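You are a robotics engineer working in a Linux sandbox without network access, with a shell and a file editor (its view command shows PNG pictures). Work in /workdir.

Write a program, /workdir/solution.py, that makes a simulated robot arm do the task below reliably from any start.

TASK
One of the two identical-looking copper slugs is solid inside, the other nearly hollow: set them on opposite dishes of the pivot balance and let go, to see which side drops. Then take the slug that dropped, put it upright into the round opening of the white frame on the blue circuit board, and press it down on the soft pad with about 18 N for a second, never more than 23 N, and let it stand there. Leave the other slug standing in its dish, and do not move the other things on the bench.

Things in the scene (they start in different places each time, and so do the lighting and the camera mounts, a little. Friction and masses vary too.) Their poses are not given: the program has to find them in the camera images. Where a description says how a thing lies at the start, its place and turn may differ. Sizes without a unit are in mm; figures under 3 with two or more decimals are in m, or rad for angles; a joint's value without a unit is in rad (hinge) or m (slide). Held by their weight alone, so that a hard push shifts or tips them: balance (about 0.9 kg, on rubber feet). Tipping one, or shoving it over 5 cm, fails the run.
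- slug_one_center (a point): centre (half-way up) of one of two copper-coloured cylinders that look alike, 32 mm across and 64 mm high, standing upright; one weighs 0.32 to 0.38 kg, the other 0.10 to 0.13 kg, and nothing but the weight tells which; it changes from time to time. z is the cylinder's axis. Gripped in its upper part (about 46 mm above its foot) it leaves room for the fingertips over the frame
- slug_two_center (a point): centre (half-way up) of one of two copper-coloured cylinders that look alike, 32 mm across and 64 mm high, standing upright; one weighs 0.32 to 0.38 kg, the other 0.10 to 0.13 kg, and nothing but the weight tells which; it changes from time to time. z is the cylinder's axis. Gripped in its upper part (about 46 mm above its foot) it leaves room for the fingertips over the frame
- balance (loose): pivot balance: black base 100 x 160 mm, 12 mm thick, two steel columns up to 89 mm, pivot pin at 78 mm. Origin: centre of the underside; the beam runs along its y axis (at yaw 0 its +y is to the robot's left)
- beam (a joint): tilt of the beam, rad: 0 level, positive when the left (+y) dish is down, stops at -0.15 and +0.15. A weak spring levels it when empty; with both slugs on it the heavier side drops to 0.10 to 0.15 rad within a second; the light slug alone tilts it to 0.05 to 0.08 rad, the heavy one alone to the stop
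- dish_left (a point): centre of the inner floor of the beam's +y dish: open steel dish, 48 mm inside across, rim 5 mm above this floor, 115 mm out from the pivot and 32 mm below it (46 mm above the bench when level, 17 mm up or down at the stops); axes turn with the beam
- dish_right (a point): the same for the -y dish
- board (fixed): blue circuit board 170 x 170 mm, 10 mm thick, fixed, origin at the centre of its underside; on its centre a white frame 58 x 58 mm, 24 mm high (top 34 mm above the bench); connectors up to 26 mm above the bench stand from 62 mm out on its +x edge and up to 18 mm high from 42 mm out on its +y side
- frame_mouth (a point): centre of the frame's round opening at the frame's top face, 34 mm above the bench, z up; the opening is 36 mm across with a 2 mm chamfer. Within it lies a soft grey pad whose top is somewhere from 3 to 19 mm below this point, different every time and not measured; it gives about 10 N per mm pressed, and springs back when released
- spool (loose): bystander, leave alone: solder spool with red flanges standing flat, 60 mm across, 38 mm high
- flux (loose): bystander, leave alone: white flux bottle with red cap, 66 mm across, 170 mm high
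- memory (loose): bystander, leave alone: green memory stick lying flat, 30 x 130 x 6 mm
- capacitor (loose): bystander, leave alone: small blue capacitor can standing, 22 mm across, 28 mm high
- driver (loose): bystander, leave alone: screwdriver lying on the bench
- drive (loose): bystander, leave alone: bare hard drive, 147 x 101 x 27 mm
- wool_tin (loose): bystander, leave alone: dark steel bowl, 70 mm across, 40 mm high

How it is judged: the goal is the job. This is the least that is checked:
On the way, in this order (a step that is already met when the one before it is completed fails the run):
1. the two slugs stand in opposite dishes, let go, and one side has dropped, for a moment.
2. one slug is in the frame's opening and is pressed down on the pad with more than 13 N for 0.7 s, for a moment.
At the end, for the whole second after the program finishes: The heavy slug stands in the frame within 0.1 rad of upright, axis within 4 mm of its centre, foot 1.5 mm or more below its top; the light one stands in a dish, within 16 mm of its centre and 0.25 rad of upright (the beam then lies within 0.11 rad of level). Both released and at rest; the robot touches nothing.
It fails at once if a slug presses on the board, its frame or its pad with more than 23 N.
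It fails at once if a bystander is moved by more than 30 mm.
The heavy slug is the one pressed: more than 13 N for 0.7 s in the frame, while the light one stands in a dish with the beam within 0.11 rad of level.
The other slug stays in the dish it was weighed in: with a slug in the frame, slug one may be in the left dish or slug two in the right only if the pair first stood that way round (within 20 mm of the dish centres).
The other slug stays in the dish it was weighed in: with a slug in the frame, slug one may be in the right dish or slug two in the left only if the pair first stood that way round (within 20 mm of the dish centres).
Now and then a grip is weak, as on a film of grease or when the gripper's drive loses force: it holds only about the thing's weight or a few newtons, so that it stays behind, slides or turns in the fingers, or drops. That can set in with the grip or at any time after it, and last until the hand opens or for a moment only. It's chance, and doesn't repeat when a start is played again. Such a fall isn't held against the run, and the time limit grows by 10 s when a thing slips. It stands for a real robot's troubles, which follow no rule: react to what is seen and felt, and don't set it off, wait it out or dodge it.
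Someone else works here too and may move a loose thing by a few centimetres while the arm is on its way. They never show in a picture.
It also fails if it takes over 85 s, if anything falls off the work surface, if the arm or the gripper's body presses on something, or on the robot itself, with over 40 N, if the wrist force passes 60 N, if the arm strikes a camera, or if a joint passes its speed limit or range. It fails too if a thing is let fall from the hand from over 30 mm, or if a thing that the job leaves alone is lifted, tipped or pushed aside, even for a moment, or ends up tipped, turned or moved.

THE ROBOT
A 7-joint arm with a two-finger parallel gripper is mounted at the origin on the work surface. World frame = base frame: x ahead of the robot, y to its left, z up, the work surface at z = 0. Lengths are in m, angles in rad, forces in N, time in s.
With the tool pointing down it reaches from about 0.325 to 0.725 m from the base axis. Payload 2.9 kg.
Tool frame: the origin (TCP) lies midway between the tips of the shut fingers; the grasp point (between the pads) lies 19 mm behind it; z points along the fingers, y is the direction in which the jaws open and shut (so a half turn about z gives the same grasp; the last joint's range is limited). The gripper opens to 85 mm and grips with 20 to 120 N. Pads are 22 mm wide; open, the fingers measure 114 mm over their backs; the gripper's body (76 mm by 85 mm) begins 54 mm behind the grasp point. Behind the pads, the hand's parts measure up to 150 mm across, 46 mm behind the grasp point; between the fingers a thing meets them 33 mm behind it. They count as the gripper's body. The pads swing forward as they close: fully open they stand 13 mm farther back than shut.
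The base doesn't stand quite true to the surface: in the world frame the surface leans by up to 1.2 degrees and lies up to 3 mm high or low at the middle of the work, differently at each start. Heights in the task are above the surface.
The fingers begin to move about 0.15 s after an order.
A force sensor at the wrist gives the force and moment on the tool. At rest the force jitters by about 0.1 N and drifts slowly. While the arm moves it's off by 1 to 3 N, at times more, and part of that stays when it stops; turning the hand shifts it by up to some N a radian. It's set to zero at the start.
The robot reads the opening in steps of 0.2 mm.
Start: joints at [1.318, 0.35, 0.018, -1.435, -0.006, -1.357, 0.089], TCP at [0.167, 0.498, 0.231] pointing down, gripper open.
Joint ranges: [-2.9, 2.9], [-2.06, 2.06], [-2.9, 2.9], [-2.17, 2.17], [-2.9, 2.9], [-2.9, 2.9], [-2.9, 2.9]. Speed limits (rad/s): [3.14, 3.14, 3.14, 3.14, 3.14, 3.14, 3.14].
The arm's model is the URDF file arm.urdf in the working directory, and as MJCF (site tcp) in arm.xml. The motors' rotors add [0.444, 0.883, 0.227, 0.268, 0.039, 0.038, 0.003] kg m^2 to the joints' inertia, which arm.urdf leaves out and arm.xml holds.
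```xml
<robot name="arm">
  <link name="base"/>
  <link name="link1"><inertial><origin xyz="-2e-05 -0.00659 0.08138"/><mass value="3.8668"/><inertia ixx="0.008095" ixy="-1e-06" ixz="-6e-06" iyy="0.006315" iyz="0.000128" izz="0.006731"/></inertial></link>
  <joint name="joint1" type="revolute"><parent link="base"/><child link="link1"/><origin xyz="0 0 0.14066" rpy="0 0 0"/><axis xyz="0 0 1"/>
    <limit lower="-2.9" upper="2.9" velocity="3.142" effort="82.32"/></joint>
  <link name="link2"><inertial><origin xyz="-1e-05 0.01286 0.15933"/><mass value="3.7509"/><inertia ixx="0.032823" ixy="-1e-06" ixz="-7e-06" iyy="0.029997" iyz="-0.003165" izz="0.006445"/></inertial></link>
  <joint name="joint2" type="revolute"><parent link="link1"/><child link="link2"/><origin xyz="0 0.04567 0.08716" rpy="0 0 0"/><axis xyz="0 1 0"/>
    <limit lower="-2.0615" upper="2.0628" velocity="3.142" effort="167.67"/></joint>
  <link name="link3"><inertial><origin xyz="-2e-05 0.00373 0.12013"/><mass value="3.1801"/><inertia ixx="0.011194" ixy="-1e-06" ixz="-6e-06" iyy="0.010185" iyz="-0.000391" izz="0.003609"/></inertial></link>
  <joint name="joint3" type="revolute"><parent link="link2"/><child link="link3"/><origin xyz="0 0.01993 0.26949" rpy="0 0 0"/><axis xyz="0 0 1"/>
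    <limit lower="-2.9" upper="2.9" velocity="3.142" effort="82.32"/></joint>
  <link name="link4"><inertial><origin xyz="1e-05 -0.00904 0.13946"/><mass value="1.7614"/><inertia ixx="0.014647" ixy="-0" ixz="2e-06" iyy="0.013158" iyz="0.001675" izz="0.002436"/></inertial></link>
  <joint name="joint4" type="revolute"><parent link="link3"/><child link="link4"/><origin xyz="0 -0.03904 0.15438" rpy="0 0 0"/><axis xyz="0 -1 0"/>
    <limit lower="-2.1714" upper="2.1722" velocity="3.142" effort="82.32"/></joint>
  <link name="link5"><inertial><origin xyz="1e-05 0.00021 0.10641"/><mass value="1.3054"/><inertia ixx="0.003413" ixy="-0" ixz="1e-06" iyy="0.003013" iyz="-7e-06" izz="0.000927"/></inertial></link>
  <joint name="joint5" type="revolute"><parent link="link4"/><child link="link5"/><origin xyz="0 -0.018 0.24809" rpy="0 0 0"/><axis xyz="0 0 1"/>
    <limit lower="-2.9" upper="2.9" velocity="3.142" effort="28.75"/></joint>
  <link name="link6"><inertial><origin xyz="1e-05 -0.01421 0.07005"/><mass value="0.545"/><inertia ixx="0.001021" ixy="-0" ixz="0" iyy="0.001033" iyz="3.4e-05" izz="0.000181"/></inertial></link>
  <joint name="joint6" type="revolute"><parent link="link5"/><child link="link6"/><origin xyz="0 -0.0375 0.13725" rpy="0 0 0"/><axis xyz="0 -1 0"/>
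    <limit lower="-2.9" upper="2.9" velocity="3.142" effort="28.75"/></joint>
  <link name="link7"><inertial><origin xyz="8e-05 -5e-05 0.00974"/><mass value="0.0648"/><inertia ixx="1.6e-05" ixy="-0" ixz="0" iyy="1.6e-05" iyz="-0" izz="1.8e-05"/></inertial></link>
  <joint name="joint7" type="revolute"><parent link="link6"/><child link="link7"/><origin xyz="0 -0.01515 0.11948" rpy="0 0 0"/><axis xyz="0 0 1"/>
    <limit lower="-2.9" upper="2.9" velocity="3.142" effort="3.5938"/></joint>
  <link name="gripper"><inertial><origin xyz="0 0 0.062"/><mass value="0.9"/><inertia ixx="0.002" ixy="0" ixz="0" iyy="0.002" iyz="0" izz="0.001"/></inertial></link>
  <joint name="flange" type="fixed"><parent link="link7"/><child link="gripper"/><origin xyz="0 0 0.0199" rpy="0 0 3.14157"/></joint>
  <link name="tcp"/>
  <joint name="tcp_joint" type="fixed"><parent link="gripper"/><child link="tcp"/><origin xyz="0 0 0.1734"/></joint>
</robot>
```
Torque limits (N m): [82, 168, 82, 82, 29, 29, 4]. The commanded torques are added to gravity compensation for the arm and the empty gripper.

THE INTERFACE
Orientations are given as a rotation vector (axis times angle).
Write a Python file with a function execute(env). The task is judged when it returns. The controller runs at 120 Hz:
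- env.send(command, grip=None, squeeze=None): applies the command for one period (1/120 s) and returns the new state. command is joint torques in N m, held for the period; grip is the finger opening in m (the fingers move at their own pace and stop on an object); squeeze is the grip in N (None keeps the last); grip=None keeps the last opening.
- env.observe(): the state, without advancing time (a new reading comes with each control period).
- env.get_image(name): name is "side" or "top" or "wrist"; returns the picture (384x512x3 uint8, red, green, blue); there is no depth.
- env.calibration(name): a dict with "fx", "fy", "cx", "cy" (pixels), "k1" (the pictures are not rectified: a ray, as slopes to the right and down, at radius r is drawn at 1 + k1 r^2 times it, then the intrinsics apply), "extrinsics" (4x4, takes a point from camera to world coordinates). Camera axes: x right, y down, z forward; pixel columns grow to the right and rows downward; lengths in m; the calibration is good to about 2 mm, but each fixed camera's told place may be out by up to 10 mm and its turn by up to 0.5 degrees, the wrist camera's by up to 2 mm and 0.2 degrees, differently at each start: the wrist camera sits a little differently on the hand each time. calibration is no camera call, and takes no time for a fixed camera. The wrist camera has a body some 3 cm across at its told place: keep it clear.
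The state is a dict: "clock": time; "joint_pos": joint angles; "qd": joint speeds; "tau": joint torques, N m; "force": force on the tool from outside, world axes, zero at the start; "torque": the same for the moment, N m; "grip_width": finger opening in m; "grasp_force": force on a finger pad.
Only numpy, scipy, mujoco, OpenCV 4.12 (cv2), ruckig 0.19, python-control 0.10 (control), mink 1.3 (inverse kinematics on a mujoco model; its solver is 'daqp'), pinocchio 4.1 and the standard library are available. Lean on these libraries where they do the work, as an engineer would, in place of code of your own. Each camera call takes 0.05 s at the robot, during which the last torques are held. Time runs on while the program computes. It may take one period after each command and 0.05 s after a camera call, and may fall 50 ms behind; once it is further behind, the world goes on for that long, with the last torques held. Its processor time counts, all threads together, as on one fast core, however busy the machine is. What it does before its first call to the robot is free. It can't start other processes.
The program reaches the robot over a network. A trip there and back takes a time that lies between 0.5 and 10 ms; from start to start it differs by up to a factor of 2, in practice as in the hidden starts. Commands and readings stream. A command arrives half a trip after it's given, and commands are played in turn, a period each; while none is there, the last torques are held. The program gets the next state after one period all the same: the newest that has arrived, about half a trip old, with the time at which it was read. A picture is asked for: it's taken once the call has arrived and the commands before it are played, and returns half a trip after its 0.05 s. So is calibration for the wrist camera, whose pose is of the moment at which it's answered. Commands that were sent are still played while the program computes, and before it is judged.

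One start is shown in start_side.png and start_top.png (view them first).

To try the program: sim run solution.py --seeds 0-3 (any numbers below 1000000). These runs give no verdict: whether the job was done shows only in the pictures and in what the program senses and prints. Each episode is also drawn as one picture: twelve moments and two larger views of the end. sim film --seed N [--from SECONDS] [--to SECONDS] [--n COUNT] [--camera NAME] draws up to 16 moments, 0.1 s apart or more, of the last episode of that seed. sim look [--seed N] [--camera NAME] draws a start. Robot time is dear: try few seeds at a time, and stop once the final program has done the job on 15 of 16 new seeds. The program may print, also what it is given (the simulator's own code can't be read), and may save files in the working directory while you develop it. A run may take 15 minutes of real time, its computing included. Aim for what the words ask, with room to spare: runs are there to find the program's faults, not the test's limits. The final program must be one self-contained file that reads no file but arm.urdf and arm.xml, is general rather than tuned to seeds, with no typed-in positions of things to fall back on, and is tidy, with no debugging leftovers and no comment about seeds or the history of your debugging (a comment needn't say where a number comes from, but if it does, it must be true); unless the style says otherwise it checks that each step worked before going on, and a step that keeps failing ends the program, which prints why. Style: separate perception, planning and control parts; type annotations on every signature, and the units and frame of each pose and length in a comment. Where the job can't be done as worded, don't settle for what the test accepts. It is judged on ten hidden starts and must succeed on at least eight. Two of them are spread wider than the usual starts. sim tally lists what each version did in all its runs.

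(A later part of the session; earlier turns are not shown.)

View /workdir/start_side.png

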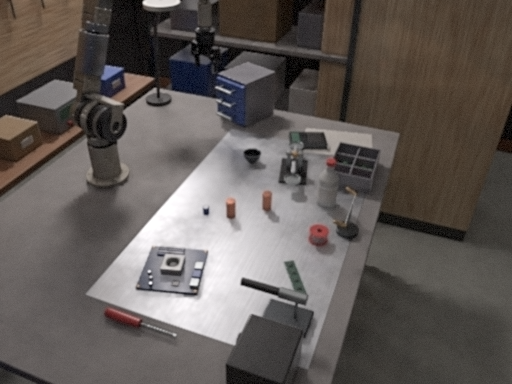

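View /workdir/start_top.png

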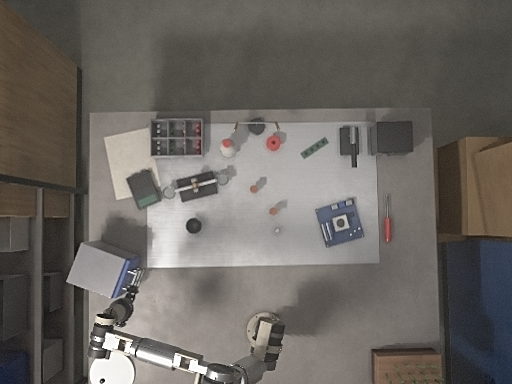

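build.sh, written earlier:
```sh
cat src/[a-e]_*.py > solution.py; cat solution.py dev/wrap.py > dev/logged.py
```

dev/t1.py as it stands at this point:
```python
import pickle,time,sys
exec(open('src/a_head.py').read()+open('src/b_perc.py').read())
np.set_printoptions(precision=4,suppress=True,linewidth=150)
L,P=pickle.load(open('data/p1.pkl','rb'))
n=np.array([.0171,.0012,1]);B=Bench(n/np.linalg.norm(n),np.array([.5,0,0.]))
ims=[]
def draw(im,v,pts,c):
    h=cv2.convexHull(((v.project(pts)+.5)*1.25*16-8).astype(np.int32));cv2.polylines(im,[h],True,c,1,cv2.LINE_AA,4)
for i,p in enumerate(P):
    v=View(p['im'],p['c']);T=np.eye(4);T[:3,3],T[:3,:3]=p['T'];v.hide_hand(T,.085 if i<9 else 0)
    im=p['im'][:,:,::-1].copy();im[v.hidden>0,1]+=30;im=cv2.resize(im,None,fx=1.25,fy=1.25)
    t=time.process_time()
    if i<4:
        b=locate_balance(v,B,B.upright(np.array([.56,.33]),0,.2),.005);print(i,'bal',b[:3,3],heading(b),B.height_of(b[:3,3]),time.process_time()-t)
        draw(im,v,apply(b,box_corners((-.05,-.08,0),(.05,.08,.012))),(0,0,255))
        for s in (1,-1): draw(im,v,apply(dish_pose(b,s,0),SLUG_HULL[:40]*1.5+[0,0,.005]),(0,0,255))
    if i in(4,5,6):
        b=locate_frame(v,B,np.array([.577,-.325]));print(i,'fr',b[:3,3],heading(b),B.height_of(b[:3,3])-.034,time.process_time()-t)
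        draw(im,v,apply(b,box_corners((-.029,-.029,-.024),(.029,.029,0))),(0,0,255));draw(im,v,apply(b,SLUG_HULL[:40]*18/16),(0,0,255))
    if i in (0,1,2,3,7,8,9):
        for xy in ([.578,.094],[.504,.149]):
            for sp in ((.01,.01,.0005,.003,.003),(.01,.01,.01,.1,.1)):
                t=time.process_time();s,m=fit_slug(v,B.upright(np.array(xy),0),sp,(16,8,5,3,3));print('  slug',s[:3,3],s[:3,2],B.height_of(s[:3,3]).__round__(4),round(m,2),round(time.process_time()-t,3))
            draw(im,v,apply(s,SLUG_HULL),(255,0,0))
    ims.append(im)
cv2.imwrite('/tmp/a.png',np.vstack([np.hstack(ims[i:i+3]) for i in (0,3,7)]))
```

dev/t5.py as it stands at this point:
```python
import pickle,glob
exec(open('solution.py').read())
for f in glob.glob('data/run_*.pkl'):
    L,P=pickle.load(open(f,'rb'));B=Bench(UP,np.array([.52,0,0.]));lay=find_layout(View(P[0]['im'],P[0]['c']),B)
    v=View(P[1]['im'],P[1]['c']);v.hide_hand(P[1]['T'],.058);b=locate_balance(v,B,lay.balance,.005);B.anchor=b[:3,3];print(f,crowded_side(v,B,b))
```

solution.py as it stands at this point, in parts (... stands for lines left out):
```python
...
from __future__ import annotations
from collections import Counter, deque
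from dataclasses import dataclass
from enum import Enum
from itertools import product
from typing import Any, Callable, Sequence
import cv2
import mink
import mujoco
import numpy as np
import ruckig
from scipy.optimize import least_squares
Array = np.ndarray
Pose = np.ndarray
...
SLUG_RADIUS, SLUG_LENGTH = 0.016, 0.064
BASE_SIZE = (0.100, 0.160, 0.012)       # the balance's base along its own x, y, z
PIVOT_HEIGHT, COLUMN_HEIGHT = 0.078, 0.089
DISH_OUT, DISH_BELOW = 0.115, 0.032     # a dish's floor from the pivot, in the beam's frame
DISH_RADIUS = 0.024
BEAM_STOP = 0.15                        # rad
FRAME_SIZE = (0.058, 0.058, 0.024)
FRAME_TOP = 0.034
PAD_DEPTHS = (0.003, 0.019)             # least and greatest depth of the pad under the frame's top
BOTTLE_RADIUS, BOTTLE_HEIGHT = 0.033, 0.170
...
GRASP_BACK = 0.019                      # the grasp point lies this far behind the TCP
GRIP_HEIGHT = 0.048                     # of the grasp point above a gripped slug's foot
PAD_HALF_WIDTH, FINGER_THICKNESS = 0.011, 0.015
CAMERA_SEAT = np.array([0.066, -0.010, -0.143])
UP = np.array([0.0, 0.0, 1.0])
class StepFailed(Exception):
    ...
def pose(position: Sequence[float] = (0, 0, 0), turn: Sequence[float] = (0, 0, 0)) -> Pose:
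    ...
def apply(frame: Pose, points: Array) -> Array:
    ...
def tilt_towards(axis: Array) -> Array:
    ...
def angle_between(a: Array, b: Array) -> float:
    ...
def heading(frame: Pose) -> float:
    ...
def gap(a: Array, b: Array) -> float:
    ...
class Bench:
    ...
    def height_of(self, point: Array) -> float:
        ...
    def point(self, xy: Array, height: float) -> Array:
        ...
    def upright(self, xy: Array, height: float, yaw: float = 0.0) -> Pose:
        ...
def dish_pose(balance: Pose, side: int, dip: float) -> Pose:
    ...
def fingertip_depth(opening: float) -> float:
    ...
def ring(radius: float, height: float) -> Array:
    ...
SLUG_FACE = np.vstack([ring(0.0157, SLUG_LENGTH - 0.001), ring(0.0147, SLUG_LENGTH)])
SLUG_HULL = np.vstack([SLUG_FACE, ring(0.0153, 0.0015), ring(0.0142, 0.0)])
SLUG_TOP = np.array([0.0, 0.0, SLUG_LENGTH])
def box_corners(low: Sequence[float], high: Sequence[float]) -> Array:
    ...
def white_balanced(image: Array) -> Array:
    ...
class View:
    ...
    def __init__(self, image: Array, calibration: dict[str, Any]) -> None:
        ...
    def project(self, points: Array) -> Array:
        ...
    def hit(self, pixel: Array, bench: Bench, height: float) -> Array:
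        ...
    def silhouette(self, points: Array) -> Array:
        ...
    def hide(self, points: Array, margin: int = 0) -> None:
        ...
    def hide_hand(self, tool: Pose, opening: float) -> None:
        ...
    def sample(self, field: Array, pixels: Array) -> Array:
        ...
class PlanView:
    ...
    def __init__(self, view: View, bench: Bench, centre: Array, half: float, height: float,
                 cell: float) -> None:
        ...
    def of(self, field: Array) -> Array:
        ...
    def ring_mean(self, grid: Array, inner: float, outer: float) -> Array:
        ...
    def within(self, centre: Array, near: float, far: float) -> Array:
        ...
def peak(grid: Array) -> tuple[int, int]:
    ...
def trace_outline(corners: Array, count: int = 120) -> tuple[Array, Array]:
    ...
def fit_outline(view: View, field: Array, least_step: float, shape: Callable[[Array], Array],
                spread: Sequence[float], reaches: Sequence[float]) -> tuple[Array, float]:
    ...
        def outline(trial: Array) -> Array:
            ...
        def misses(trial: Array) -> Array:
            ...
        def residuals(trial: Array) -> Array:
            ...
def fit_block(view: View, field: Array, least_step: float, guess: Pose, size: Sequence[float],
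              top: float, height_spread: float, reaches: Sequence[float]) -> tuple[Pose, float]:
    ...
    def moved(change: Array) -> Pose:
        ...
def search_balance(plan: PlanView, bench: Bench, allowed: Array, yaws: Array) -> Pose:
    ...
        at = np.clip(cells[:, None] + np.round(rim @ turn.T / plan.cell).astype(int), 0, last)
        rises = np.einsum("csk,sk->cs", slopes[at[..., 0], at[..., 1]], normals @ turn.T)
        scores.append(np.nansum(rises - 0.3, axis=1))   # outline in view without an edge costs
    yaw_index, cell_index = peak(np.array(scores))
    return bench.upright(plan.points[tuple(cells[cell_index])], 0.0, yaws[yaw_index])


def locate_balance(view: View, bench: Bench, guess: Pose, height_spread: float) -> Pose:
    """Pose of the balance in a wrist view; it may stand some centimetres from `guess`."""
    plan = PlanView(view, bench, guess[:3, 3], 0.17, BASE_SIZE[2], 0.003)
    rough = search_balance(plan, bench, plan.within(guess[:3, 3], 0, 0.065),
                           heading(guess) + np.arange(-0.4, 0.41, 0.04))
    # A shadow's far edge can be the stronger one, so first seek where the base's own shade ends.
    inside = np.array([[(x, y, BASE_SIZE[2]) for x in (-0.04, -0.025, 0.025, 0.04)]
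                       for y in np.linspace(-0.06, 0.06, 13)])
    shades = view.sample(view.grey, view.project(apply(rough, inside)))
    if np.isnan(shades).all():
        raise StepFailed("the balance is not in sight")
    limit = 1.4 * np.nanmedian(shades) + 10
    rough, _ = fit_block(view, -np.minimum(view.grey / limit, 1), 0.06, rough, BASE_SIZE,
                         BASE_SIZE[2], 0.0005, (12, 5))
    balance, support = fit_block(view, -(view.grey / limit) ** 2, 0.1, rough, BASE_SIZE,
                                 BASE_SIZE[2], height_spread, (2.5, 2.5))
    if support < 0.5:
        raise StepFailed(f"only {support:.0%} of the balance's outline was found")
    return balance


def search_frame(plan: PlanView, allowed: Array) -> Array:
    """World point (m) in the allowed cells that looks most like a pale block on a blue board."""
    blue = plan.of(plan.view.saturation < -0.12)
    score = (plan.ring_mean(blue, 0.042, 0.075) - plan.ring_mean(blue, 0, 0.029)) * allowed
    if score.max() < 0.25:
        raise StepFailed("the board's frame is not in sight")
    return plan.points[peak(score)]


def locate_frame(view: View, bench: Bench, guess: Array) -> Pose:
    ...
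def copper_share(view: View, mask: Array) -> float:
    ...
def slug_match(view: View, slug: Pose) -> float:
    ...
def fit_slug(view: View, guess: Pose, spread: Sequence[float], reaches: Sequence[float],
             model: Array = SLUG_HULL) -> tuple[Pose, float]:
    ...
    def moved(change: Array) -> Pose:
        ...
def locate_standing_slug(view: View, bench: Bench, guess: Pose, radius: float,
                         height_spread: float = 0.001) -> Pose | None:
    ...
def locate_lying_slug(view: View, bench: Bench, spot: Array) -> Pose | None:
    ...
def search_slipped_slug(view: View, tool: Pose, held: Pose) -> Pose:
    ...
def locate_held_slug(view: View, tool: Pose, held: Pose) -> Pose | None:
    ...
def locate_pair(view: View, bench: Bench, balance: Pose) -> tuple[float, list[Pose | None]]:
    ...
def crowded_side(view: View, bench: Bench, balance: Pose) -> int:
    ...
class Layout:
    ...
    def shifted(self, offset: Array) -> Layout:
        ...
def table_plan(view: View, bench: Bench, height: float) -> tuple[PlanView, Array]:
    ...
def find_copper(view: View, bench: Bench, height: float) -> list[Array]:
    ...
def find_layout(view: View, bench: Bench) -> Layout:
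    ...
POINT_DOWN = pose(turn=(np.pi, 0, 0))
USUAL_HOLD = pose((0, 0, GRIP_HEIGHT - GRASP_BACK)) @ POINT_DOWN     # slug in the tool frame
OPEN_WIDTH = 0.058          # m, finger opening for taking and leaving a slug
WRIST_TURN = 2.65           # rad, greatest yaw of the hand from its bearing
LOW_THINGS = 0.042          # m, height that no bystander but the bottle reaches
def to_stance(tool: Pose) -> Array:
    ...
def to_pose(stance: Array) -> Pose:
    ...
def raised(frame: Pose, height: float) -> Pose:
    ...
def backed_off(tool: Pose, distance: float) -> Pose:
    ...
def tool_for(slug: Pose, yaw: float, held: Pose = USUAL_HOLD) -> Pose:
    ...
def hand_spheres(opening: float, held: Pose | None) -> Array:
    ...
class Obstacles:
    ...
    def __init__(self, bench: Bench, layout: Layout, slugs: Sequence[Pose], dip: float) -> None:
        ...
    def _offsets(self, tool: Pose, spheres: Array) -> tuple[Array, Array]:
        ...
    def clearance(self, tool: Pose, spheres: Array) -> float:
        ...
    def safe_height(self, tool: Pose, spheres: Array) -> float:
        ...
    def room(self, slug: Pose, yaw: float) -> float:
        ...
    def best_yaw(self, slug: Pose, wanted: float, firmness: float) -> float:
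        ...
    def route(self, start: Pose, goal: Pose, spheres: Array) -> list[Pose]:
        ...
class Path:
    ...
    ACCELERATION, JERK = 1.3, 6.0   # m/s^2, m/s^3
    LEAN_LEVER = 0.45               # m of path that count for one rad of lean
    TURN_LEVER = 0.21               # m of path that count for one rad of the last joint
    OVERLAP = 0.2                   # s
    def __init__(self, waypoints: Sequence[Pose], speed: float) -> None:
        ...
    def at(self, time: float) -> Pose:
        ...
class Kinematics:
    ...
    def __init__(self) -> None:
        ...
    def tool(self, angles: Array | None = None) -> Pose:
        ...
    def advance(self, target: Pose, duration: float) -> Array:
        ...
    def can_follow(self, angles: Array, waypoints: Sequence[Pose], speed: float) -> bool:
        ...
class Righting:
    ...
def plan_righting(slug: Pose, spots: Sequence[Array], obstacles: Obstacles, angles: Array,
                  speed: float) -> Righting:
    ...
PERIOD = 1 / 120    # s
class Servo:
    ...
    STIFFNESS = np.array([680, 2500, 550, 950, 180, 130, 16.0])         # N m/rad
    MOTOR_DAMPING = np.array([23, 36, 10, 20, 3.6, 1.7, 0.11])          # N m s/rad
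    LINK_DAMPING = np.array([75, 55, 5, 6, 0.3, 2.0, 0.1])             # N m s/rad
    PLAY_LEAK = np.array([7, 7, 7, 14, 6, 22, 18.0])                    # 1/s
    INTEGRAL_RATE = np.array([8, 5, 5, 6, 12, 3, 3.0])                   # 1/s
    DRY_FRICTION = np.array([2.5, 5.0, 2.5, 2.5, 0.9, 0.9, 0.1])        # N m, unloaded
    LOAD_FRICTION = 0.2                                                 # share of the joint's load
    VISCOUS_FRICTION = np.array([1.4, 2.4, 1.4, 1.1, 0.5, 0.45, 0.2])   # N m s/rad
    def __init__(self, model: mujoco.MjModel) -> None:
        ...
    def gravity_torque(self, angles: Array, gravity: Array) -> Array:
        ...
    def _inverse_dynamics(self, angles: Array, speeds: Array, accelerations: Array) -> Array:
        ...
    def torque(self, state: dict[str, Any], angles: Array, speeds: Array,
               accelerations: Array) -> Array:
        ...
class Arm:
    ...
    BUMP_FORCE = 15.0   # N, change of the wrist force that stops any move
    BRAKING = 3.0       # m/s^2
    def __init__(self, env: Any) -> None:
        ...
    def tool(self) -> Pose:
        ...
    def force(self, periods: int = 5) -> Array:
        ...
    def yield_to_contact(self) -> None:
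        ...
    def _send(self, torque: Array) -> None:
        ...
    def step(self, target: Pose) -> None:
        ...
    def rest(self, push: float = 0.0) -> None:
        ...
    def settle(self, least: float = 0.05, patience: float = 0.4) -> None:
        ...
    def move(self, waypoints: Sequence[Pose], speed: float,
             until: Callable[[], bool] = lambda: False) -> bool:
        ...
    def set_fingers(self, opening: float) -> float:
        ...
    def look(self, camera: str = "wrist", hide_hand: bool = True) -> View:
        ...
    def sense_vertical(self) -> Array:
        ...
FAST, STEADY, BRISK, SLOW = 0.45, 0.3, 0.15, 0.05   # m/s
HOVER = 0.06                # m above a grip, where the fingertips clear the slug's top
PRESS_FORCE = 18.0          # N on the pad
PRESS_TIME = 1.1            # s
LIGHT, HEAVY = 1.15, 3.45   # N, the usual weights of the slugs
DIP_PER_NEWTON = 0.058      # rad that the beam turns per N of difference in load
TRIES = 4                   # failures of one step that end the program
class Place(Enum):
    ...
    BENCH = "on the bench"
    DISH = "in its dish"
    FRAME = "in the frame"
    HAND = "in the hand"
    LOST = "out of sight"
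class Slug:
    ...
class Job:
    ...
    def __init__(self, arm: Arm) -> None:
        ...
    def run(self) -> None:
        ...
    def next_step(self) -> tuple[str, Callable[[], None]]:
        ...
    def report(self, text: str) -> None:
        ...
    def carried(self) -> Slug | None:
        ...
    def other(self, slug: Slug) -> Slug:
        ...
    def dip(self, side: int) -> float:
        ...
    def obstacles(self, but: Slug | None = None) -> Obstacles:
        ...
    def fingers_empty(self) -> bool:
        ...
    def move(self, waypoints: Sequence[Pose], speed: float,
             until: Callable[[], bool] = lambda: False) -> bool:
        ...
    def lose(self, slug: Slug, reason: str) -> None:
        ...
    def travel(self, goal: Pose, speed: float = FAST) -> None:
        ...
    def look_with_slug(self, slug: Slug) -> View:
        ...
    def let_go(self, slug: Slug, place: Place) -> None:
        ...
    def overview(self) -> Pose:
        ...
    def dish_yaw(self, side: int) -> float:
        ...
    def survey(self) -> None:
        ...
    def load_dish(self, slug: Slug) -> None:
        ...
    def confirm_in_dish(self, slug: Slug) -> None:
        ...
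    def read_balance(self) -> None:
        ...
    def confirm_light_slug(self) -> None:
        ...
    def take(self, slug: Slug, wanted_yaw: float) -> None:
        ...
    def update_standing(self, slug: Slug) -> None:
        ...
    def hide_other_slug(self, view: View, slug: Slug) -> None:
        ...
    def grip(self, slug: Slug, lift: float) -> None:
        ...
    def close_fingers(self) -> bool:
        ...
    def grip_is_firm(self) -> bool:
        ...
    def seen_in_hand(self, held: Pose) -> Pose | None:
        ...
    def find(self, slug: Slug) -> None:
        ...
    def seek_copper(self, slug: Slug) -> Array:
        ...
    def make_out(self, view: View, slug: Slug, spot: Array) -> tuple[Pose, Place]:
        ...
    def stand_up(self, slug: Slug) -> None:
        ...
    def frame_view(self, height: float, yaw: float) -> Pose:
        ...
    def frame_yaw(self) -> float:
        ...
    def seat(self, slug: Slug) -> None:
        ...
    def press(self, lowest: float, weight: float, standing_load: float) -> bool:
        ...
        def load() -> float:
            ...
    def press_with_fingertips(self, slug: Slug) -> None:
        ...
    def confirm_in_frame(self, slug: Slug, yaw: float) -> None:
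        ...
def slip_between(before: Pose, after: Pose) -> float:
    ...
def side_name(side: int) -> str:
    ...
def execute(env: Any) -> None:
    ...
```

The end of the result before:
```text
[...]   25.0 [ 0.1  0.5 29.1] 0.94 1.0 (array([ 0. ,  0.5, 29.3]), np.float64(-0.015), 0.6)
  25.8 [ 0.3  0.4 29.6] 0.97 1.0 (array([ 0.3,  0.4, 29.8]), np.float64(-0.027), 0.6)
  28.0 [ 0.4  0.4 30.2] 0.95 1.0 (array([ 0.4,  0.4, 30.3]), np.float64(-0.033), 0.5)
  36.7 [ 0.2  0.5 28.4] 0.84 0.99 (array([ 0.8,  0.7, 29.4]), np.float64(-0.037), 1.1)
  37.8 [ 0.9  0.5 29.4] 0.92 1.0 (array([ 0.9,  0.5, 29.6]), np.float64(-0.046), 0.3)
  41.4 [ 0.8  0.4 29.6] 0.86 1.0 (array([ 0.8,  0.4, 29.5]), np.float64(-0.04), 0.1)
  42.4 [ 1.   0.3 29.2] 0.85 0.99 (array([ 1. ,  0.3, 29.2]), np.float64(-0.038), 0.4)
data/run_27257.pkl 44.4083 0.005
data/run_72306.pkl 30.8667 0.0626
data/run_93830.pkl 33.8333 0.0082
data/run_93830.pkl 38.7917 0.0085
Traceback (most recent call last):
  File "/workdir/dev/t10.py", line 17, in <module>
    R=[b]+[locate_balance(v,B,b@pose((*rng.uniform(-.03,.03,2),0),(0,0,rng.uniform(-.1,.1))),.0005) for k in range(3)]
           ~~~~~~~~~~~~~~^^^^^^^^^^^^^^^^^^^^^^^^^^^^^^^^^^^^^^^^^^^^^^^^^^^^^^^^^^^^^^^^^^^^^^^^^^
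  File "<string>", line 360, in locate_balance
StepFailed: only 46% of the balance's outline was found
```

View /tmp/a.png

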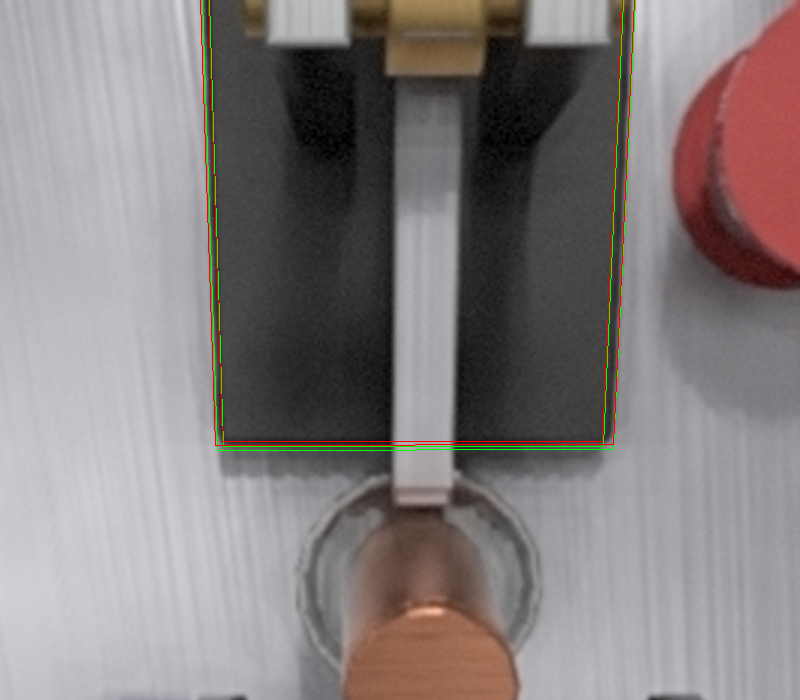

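```bash
cd /workdir; sed -i 's/^exec(open(.solution.py.).read())/exec(open("solution.py").read().replace("if support < 0.5:","if support < 0.0:"))/' dev/t10.py; python dev/t10.py
```

View /tmp/a.png

```text
data/run_27257.pkl 44.4083 0.005
data/run_72306.pkl 30.8667 0.0626
data/run_93830.pkl 33.8333 0.0082
data/run_93830.pkl 38.7917 0.0085
data/run_95109.pkl 45.3 0.002
data/run_95109.pkl 74.25 0.0073
data/run_96613.pkl 11.425 0.0029
data/run_96613.pkl 15.8333 0.0056
```

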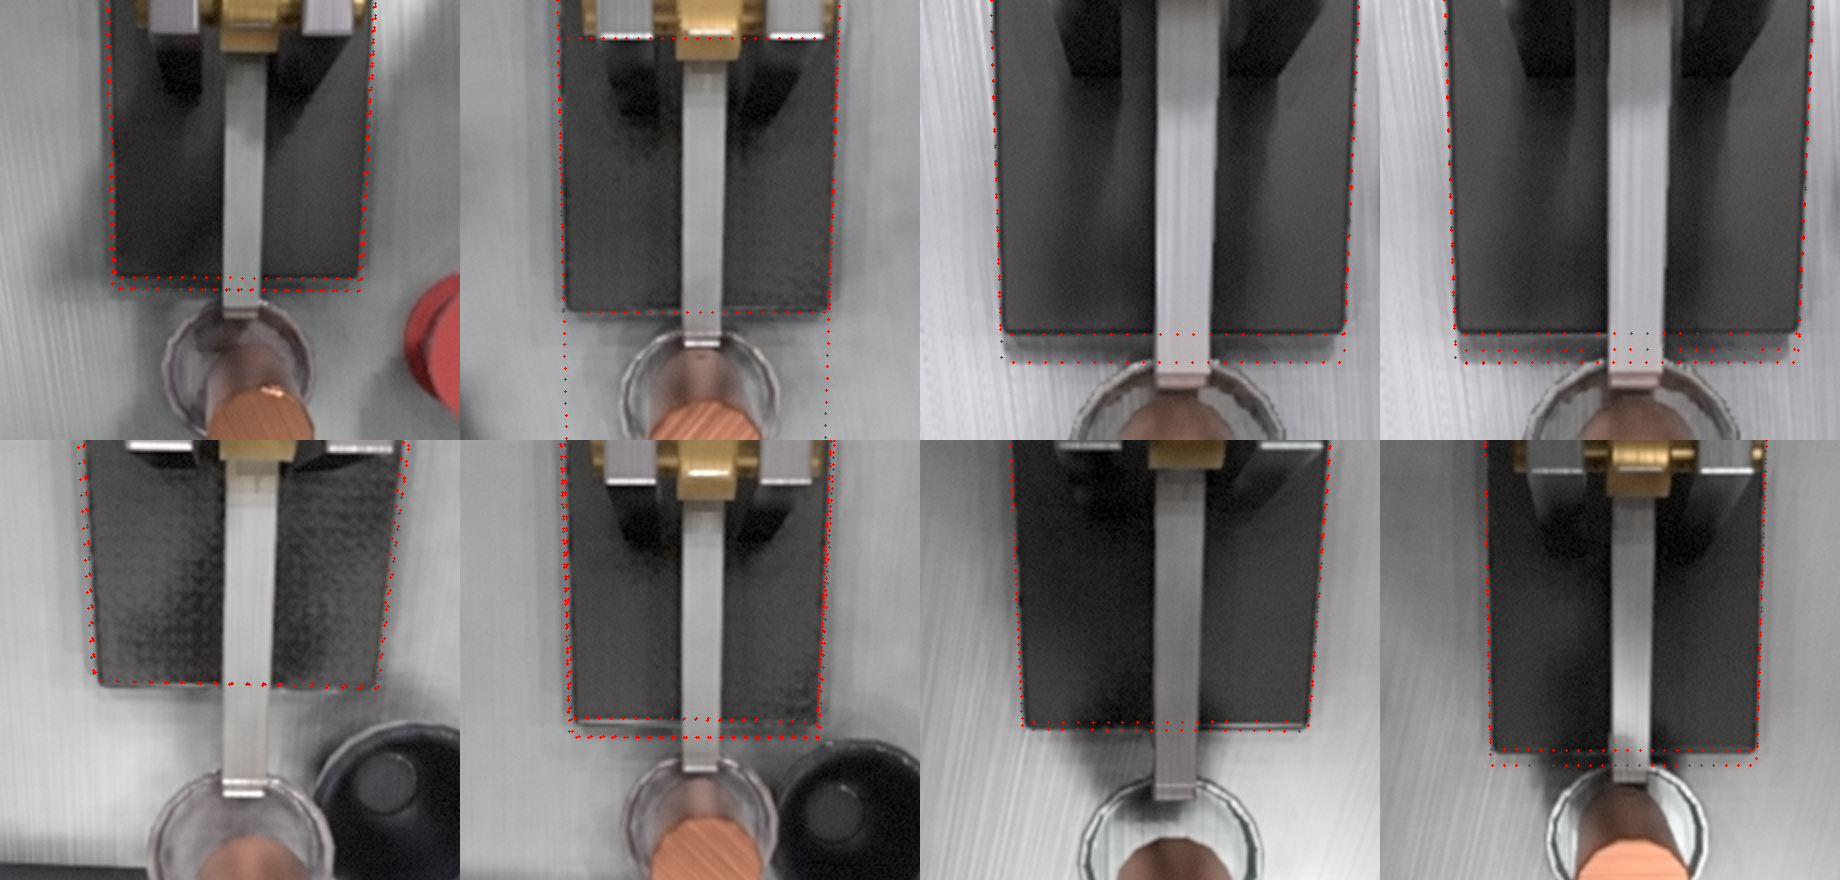

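```bash
cd /workdir; python - <<'E'
s=open('src/b_perc.py').read()
a=s.index('def locate_balance');b=s.index('def search_frame')
s=s[:a]+'''def locate_balance(view: View, bench: Bench, guess: Pose, height_spread: float) -> Pose:
    """Pose of the balance in a wrist view that shows its hub, up to 70 mm from `guess`.

    The brass hub gives the place; shadows and reflections give the base's outline false edges,
    so that is only fitted close by. `height_spread` (m) is the doubt about the bench's height.
    """
    plan = PlanView(view, bench, guess[:3, 3], 0.09, PIVOT_HEIGHT, 0.001)
    brass = plan.of((view.saturation > 0.2) & (view.hue > 0.47) & (view.hue < 0.9)) > 0.5
    share = plan.ring_mean(brass, 0, 0.012) * plan.within(guess[:3, 3], 0, 0.07)
    if share.max() < 0.3:
        raise StepFailed("the balance's hub is not in sight")
    hub = plan.points[brass & plan.within(plan.points[peak(share)], 0, 0.018)].mean(axis=0)
    below = hub - PIVOT_HEIGHT * bench.normal
    plan = PlanView(view, bench, below, 0.11, BASE_SIZE[2], 0.002)
    yaw = heading(search_balance(plan, bench, plan.within(below, 0, 0.003),
                                 heading(guess) + np.arange(-0.5, 0.51, 0.02)))
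    balance, support = fit_block(view, -(view.grey / np.median(view.grey)) ** 2, 0.06,
                                 bench.upright(below, 0.0, yaw), BASE_SIZE, BASE_SIZE[2],
                                 height_spread, (3, 2.5))
    if support < 0.4:
        raise StepFailed(f"only {support:.0%} of the balance's outline was found")
    return balance


'''+s[b:]
open('src/b_perc.py','w').write(s)
E
sh build.sh
cat > dev/t11.py <<'E'
import pickle,glob,sys
src=open('solution.py').read().replace("    if support < 0.4:\n","    global DBG;DBG=(share.max(),support,(balance[:3,3]-below)*1e3)\n    if support < 0.4:\n")
exec(src)
np.set_printoptions(precision=2,suppress=True,linewidth=200)
for f in sorted(glob.glob('data/run_*.pkl')):
    L,P=pickle.load(open(f,'rb'));m=Servo(mujoco.MjModel.from_xml_path('arm.xml'))
    A=np.transpose([m.gravity_torque(L[20]['joint_pos'],a) for a in np.eye(3)]);g=np.linalg.lstsq(A,np.mean([l['tau'] for l in L[6:24]],0),rcond=None)[0]
    B=Bench(-g/np.linalg.norm(g),np.array([.52,0,0.]));lay=find_layout(View(P[0]['im'],P[0]['c']),B);b=lay.balance;print(f)
    for i,p in enumerate(P[1:]):
        if p['n']!='wrist':continue
        T=p['T'];l=(np.linalg.inv(b)@T)[:3,3]
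        if i and not(l[2]>.22 and abs(l[1])<.03 and abs(l[0])<.07): continue
        v=View(p['im'],p['c']);v.hide_hand(T,p['s']['grip_width']);b=locate_balance(v,B,b,.003 if i==0 else .0005);print('  bal',np.round(DBG[:2],2),DBG[2],b[:3,3]*1e3)
        if i==0: B.anchor=b[:3,3]
    near=[p for p in P if p['n']=='wrist' and gap(p['T'][:3,3],lay.frame)<.09 and p['s']['clock']>30]
    held=[p for p in near if .027<p['s']['grip_width']<.035];free=[p for p in near if p['s']['grip_width']>.05 and p['s']['clock']>held[-1]['s']['clock']]
    p=free[0];v=View(p['im'],p['c']);v.hide_hand(p['T'],.058);mo=locate_frame(v,B,lay.frame)
    rel=[l for l in L if held[-1]['s']['clock']<l['clock']<p['s']['clock'] and l['grip']==0][-1];T=Kinematics().tool(rel['joint_pos'])
    s=locate_standing_slug(v,B,B.upright((T@USUAL_HOLD)[:3,3],B.height_of((T@USUAL_HOLD)[:3,3])),.02,.0005)
    o=[]
    for p in held[-2:]:
        h=USUAL_HOLD
        for k in range(3):
            h=locate_held_slug(View(p['im'],p['c']),p['T'],h)
            if k!=1:o.append(np.r_[h[[0,1,2],3]*1e3,h[0,2]])
    tr=np.linalg.inv(T)@s;print('  truth',np.r_[tr[:2,3]*1e3,tr[0,2]],*o,'frame h %.1f'%(B.height_of(mo[:3,3])*1e3))
E
python dev/t11.py
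```

```text
data/run_10398.pkl
  bal [0.94 0.87] [ 0.04 -0.23 -1.64] [577.45 310.76  -3.09]
  bal [0.87 0.93] [ 0.3   1.03 -0.06] [577.47 310.73  -3.15]
  truth [-0.59 -1.25 -0.  ] [ 0.18 -1.1  29.55 -0.04] [-0.1  -1.02 30.63 -0.05] [ 0.24 -1.03 29.5  -0.04] [-0.07 -0.86 30.91 -0.05] frame h 37.9
data/run_27257.pkl
  bal [0.99 0.82] [ 0.49 -0.48 -2.45] [647.22 120.85  -0.52]
  bal [0.99 0.85] [ 1.   -0.2  -0.12] [647.48 120.93  -0.63]
  truth [ 0.   -0.   -0.03] [ 0.44  0.18 29.9  -0.01] [ 0.23  0.32 30.99 -0.02] [ 0.74  0.26 29.6  -0.01] [ 0.19  0.34 32.47 -0.05] frame h 36.5
data/run_53329.pkl
  bal [0.97 0.95] [ 0.95 -0.35 -1.47] [679.96  82.35  -1.71]
  bal [1.   0.93] [ 1.42  0.04 -0.09] [679.89  82.38  -1.79]
  truth [ 2.24  0.4  -0.06] [ 2.2   0.86 27.61 -0.03] [ 2.32  0.68 27.91 -0.04] [ 2.48  0.85 27.51 -0.04] [ 2.52  0.71 27.99 -0.05] frame h 39.3
data/run_59071.pkl
  bal [0.97 0.96] [ 1.08 -0.32  1.07] [647.61 122.44  -0.41]
  bal [0.96 0.95] [ 1.28 -0.28 -0.03] [647.6  122.46  -0.42]
  truth [ 1.58  0.36 -0.04] [ 1.81  0.68 27.66 -0.03] [ 1.78  0.67 28.26 -0.04] [ 1.75  0.83 27.93 -0.03] [ 1.7   0.82 28.62 -0.05] frame h 38.7
data/run_72306.pkl
  bal [1.  0.9] [ 1.03 -0.63 -3.84] [595.59 172.24  -1.27]
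  bal [1.   0.93] [ 1.33 -0.22 -0.13] [612.36 163.31  -1.48]
  truth [ 1.32  0.16 -0.02] [ 1.21  0.61 27.13 -0.02] [ 1.26  0.63 27.14 -0.02] [ 1.33  0.56 27.22 -0.02] [ 1.38  0.51 27.43 -0.03] frame h 38.7
data/run_7661.pkl
  bal [0.98 0.95] [ 0.46 -0.8  -2.03] [594.67 234.55  -3.81]
  bal [0.98 0.93] [ 1.42 -0.16 -0.06] [594.64 234.73  -3.85]
  truth [ 2.27 -0.21 -0.04] [ 1.88  0.28 28.48 -0.04] [ 1.73  0.41 29.85 -0.06] [ 2.02  0.23 28.5  -0.04] [ 1.82  0.24 29.94 -0.06] frame h 39.2
data/run_93830.pkl
  bal [0.99 0.96] [ 1.39 -0.54 -2.21] [673.71  43.63  -0.18]
  bal [0.99 0.9 ] [ 2.   -0.38 -0.05] [688.19  38.91  -0.18]
  truth [ 1.34  0.69 -0.03] [ 0.99  1.25 27.3  -0.02] [ 0.71  1.44 28.95 -0.04] [ 1.19  1.07 27.89 -0.03] [ 0.98  1.05 28.28 -0.03] frame h 37.8
data/run_95109.pkl
  bal [0.98 0.9 ] [ 1.25  1.08 -2.11] [526.94 250.45  -0.7 ]
  bal [0.98 0.8 ] [ 0.58  0.12 -0.08] [526.37 250.44  -0.8 ]
  truth [ 0.6  -0.17 -0.03] [ 0.84  0.29 29.19 -0.02] [ 0.82  0.27 29.72 -0.03] [ 1.05  0.36 29.23 -0.03] [ 1.03  0.32 29.74 -0.03] frame h 35.4
data/run_96613.pkl
  bal [0.98 0.95] [ 0.89 -0.22 -2.76] [640.59 171.04  -1.71]
  bal [0.97 0.92] [1.82 0.75 0.08] [643.98 189.81  -1.49]
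  truth [ 0.98 -0.06 -0.03] [ 0.98  0.44 28.03 -0.02] [ 1.02  0.32 28.34 -0.02] [ 1.1   0.51 28.01 -0.02] [ 1.1   0.39 28.48 -0.03] frame h 37.2
data/run_9985.pkl
  bal [0.97 0.89] [ 1.44 -0.11 -0.45] [600.86 210.58  -2.31]
  bal [0.97 0.95] [ 1.47  0.01 -0.02] [600.97 210.58  -2.32]
  truth [ 1.58 -0.56 -0.02] [ 1.33 -0.03 26.66 -0.02] [ 1.36 -0.1  26.81 -0.03] [ 1.61 -0.19 26.39 -0.02] [ 1.63 -0.29 26.62 -0.03] frame h 39.7
```

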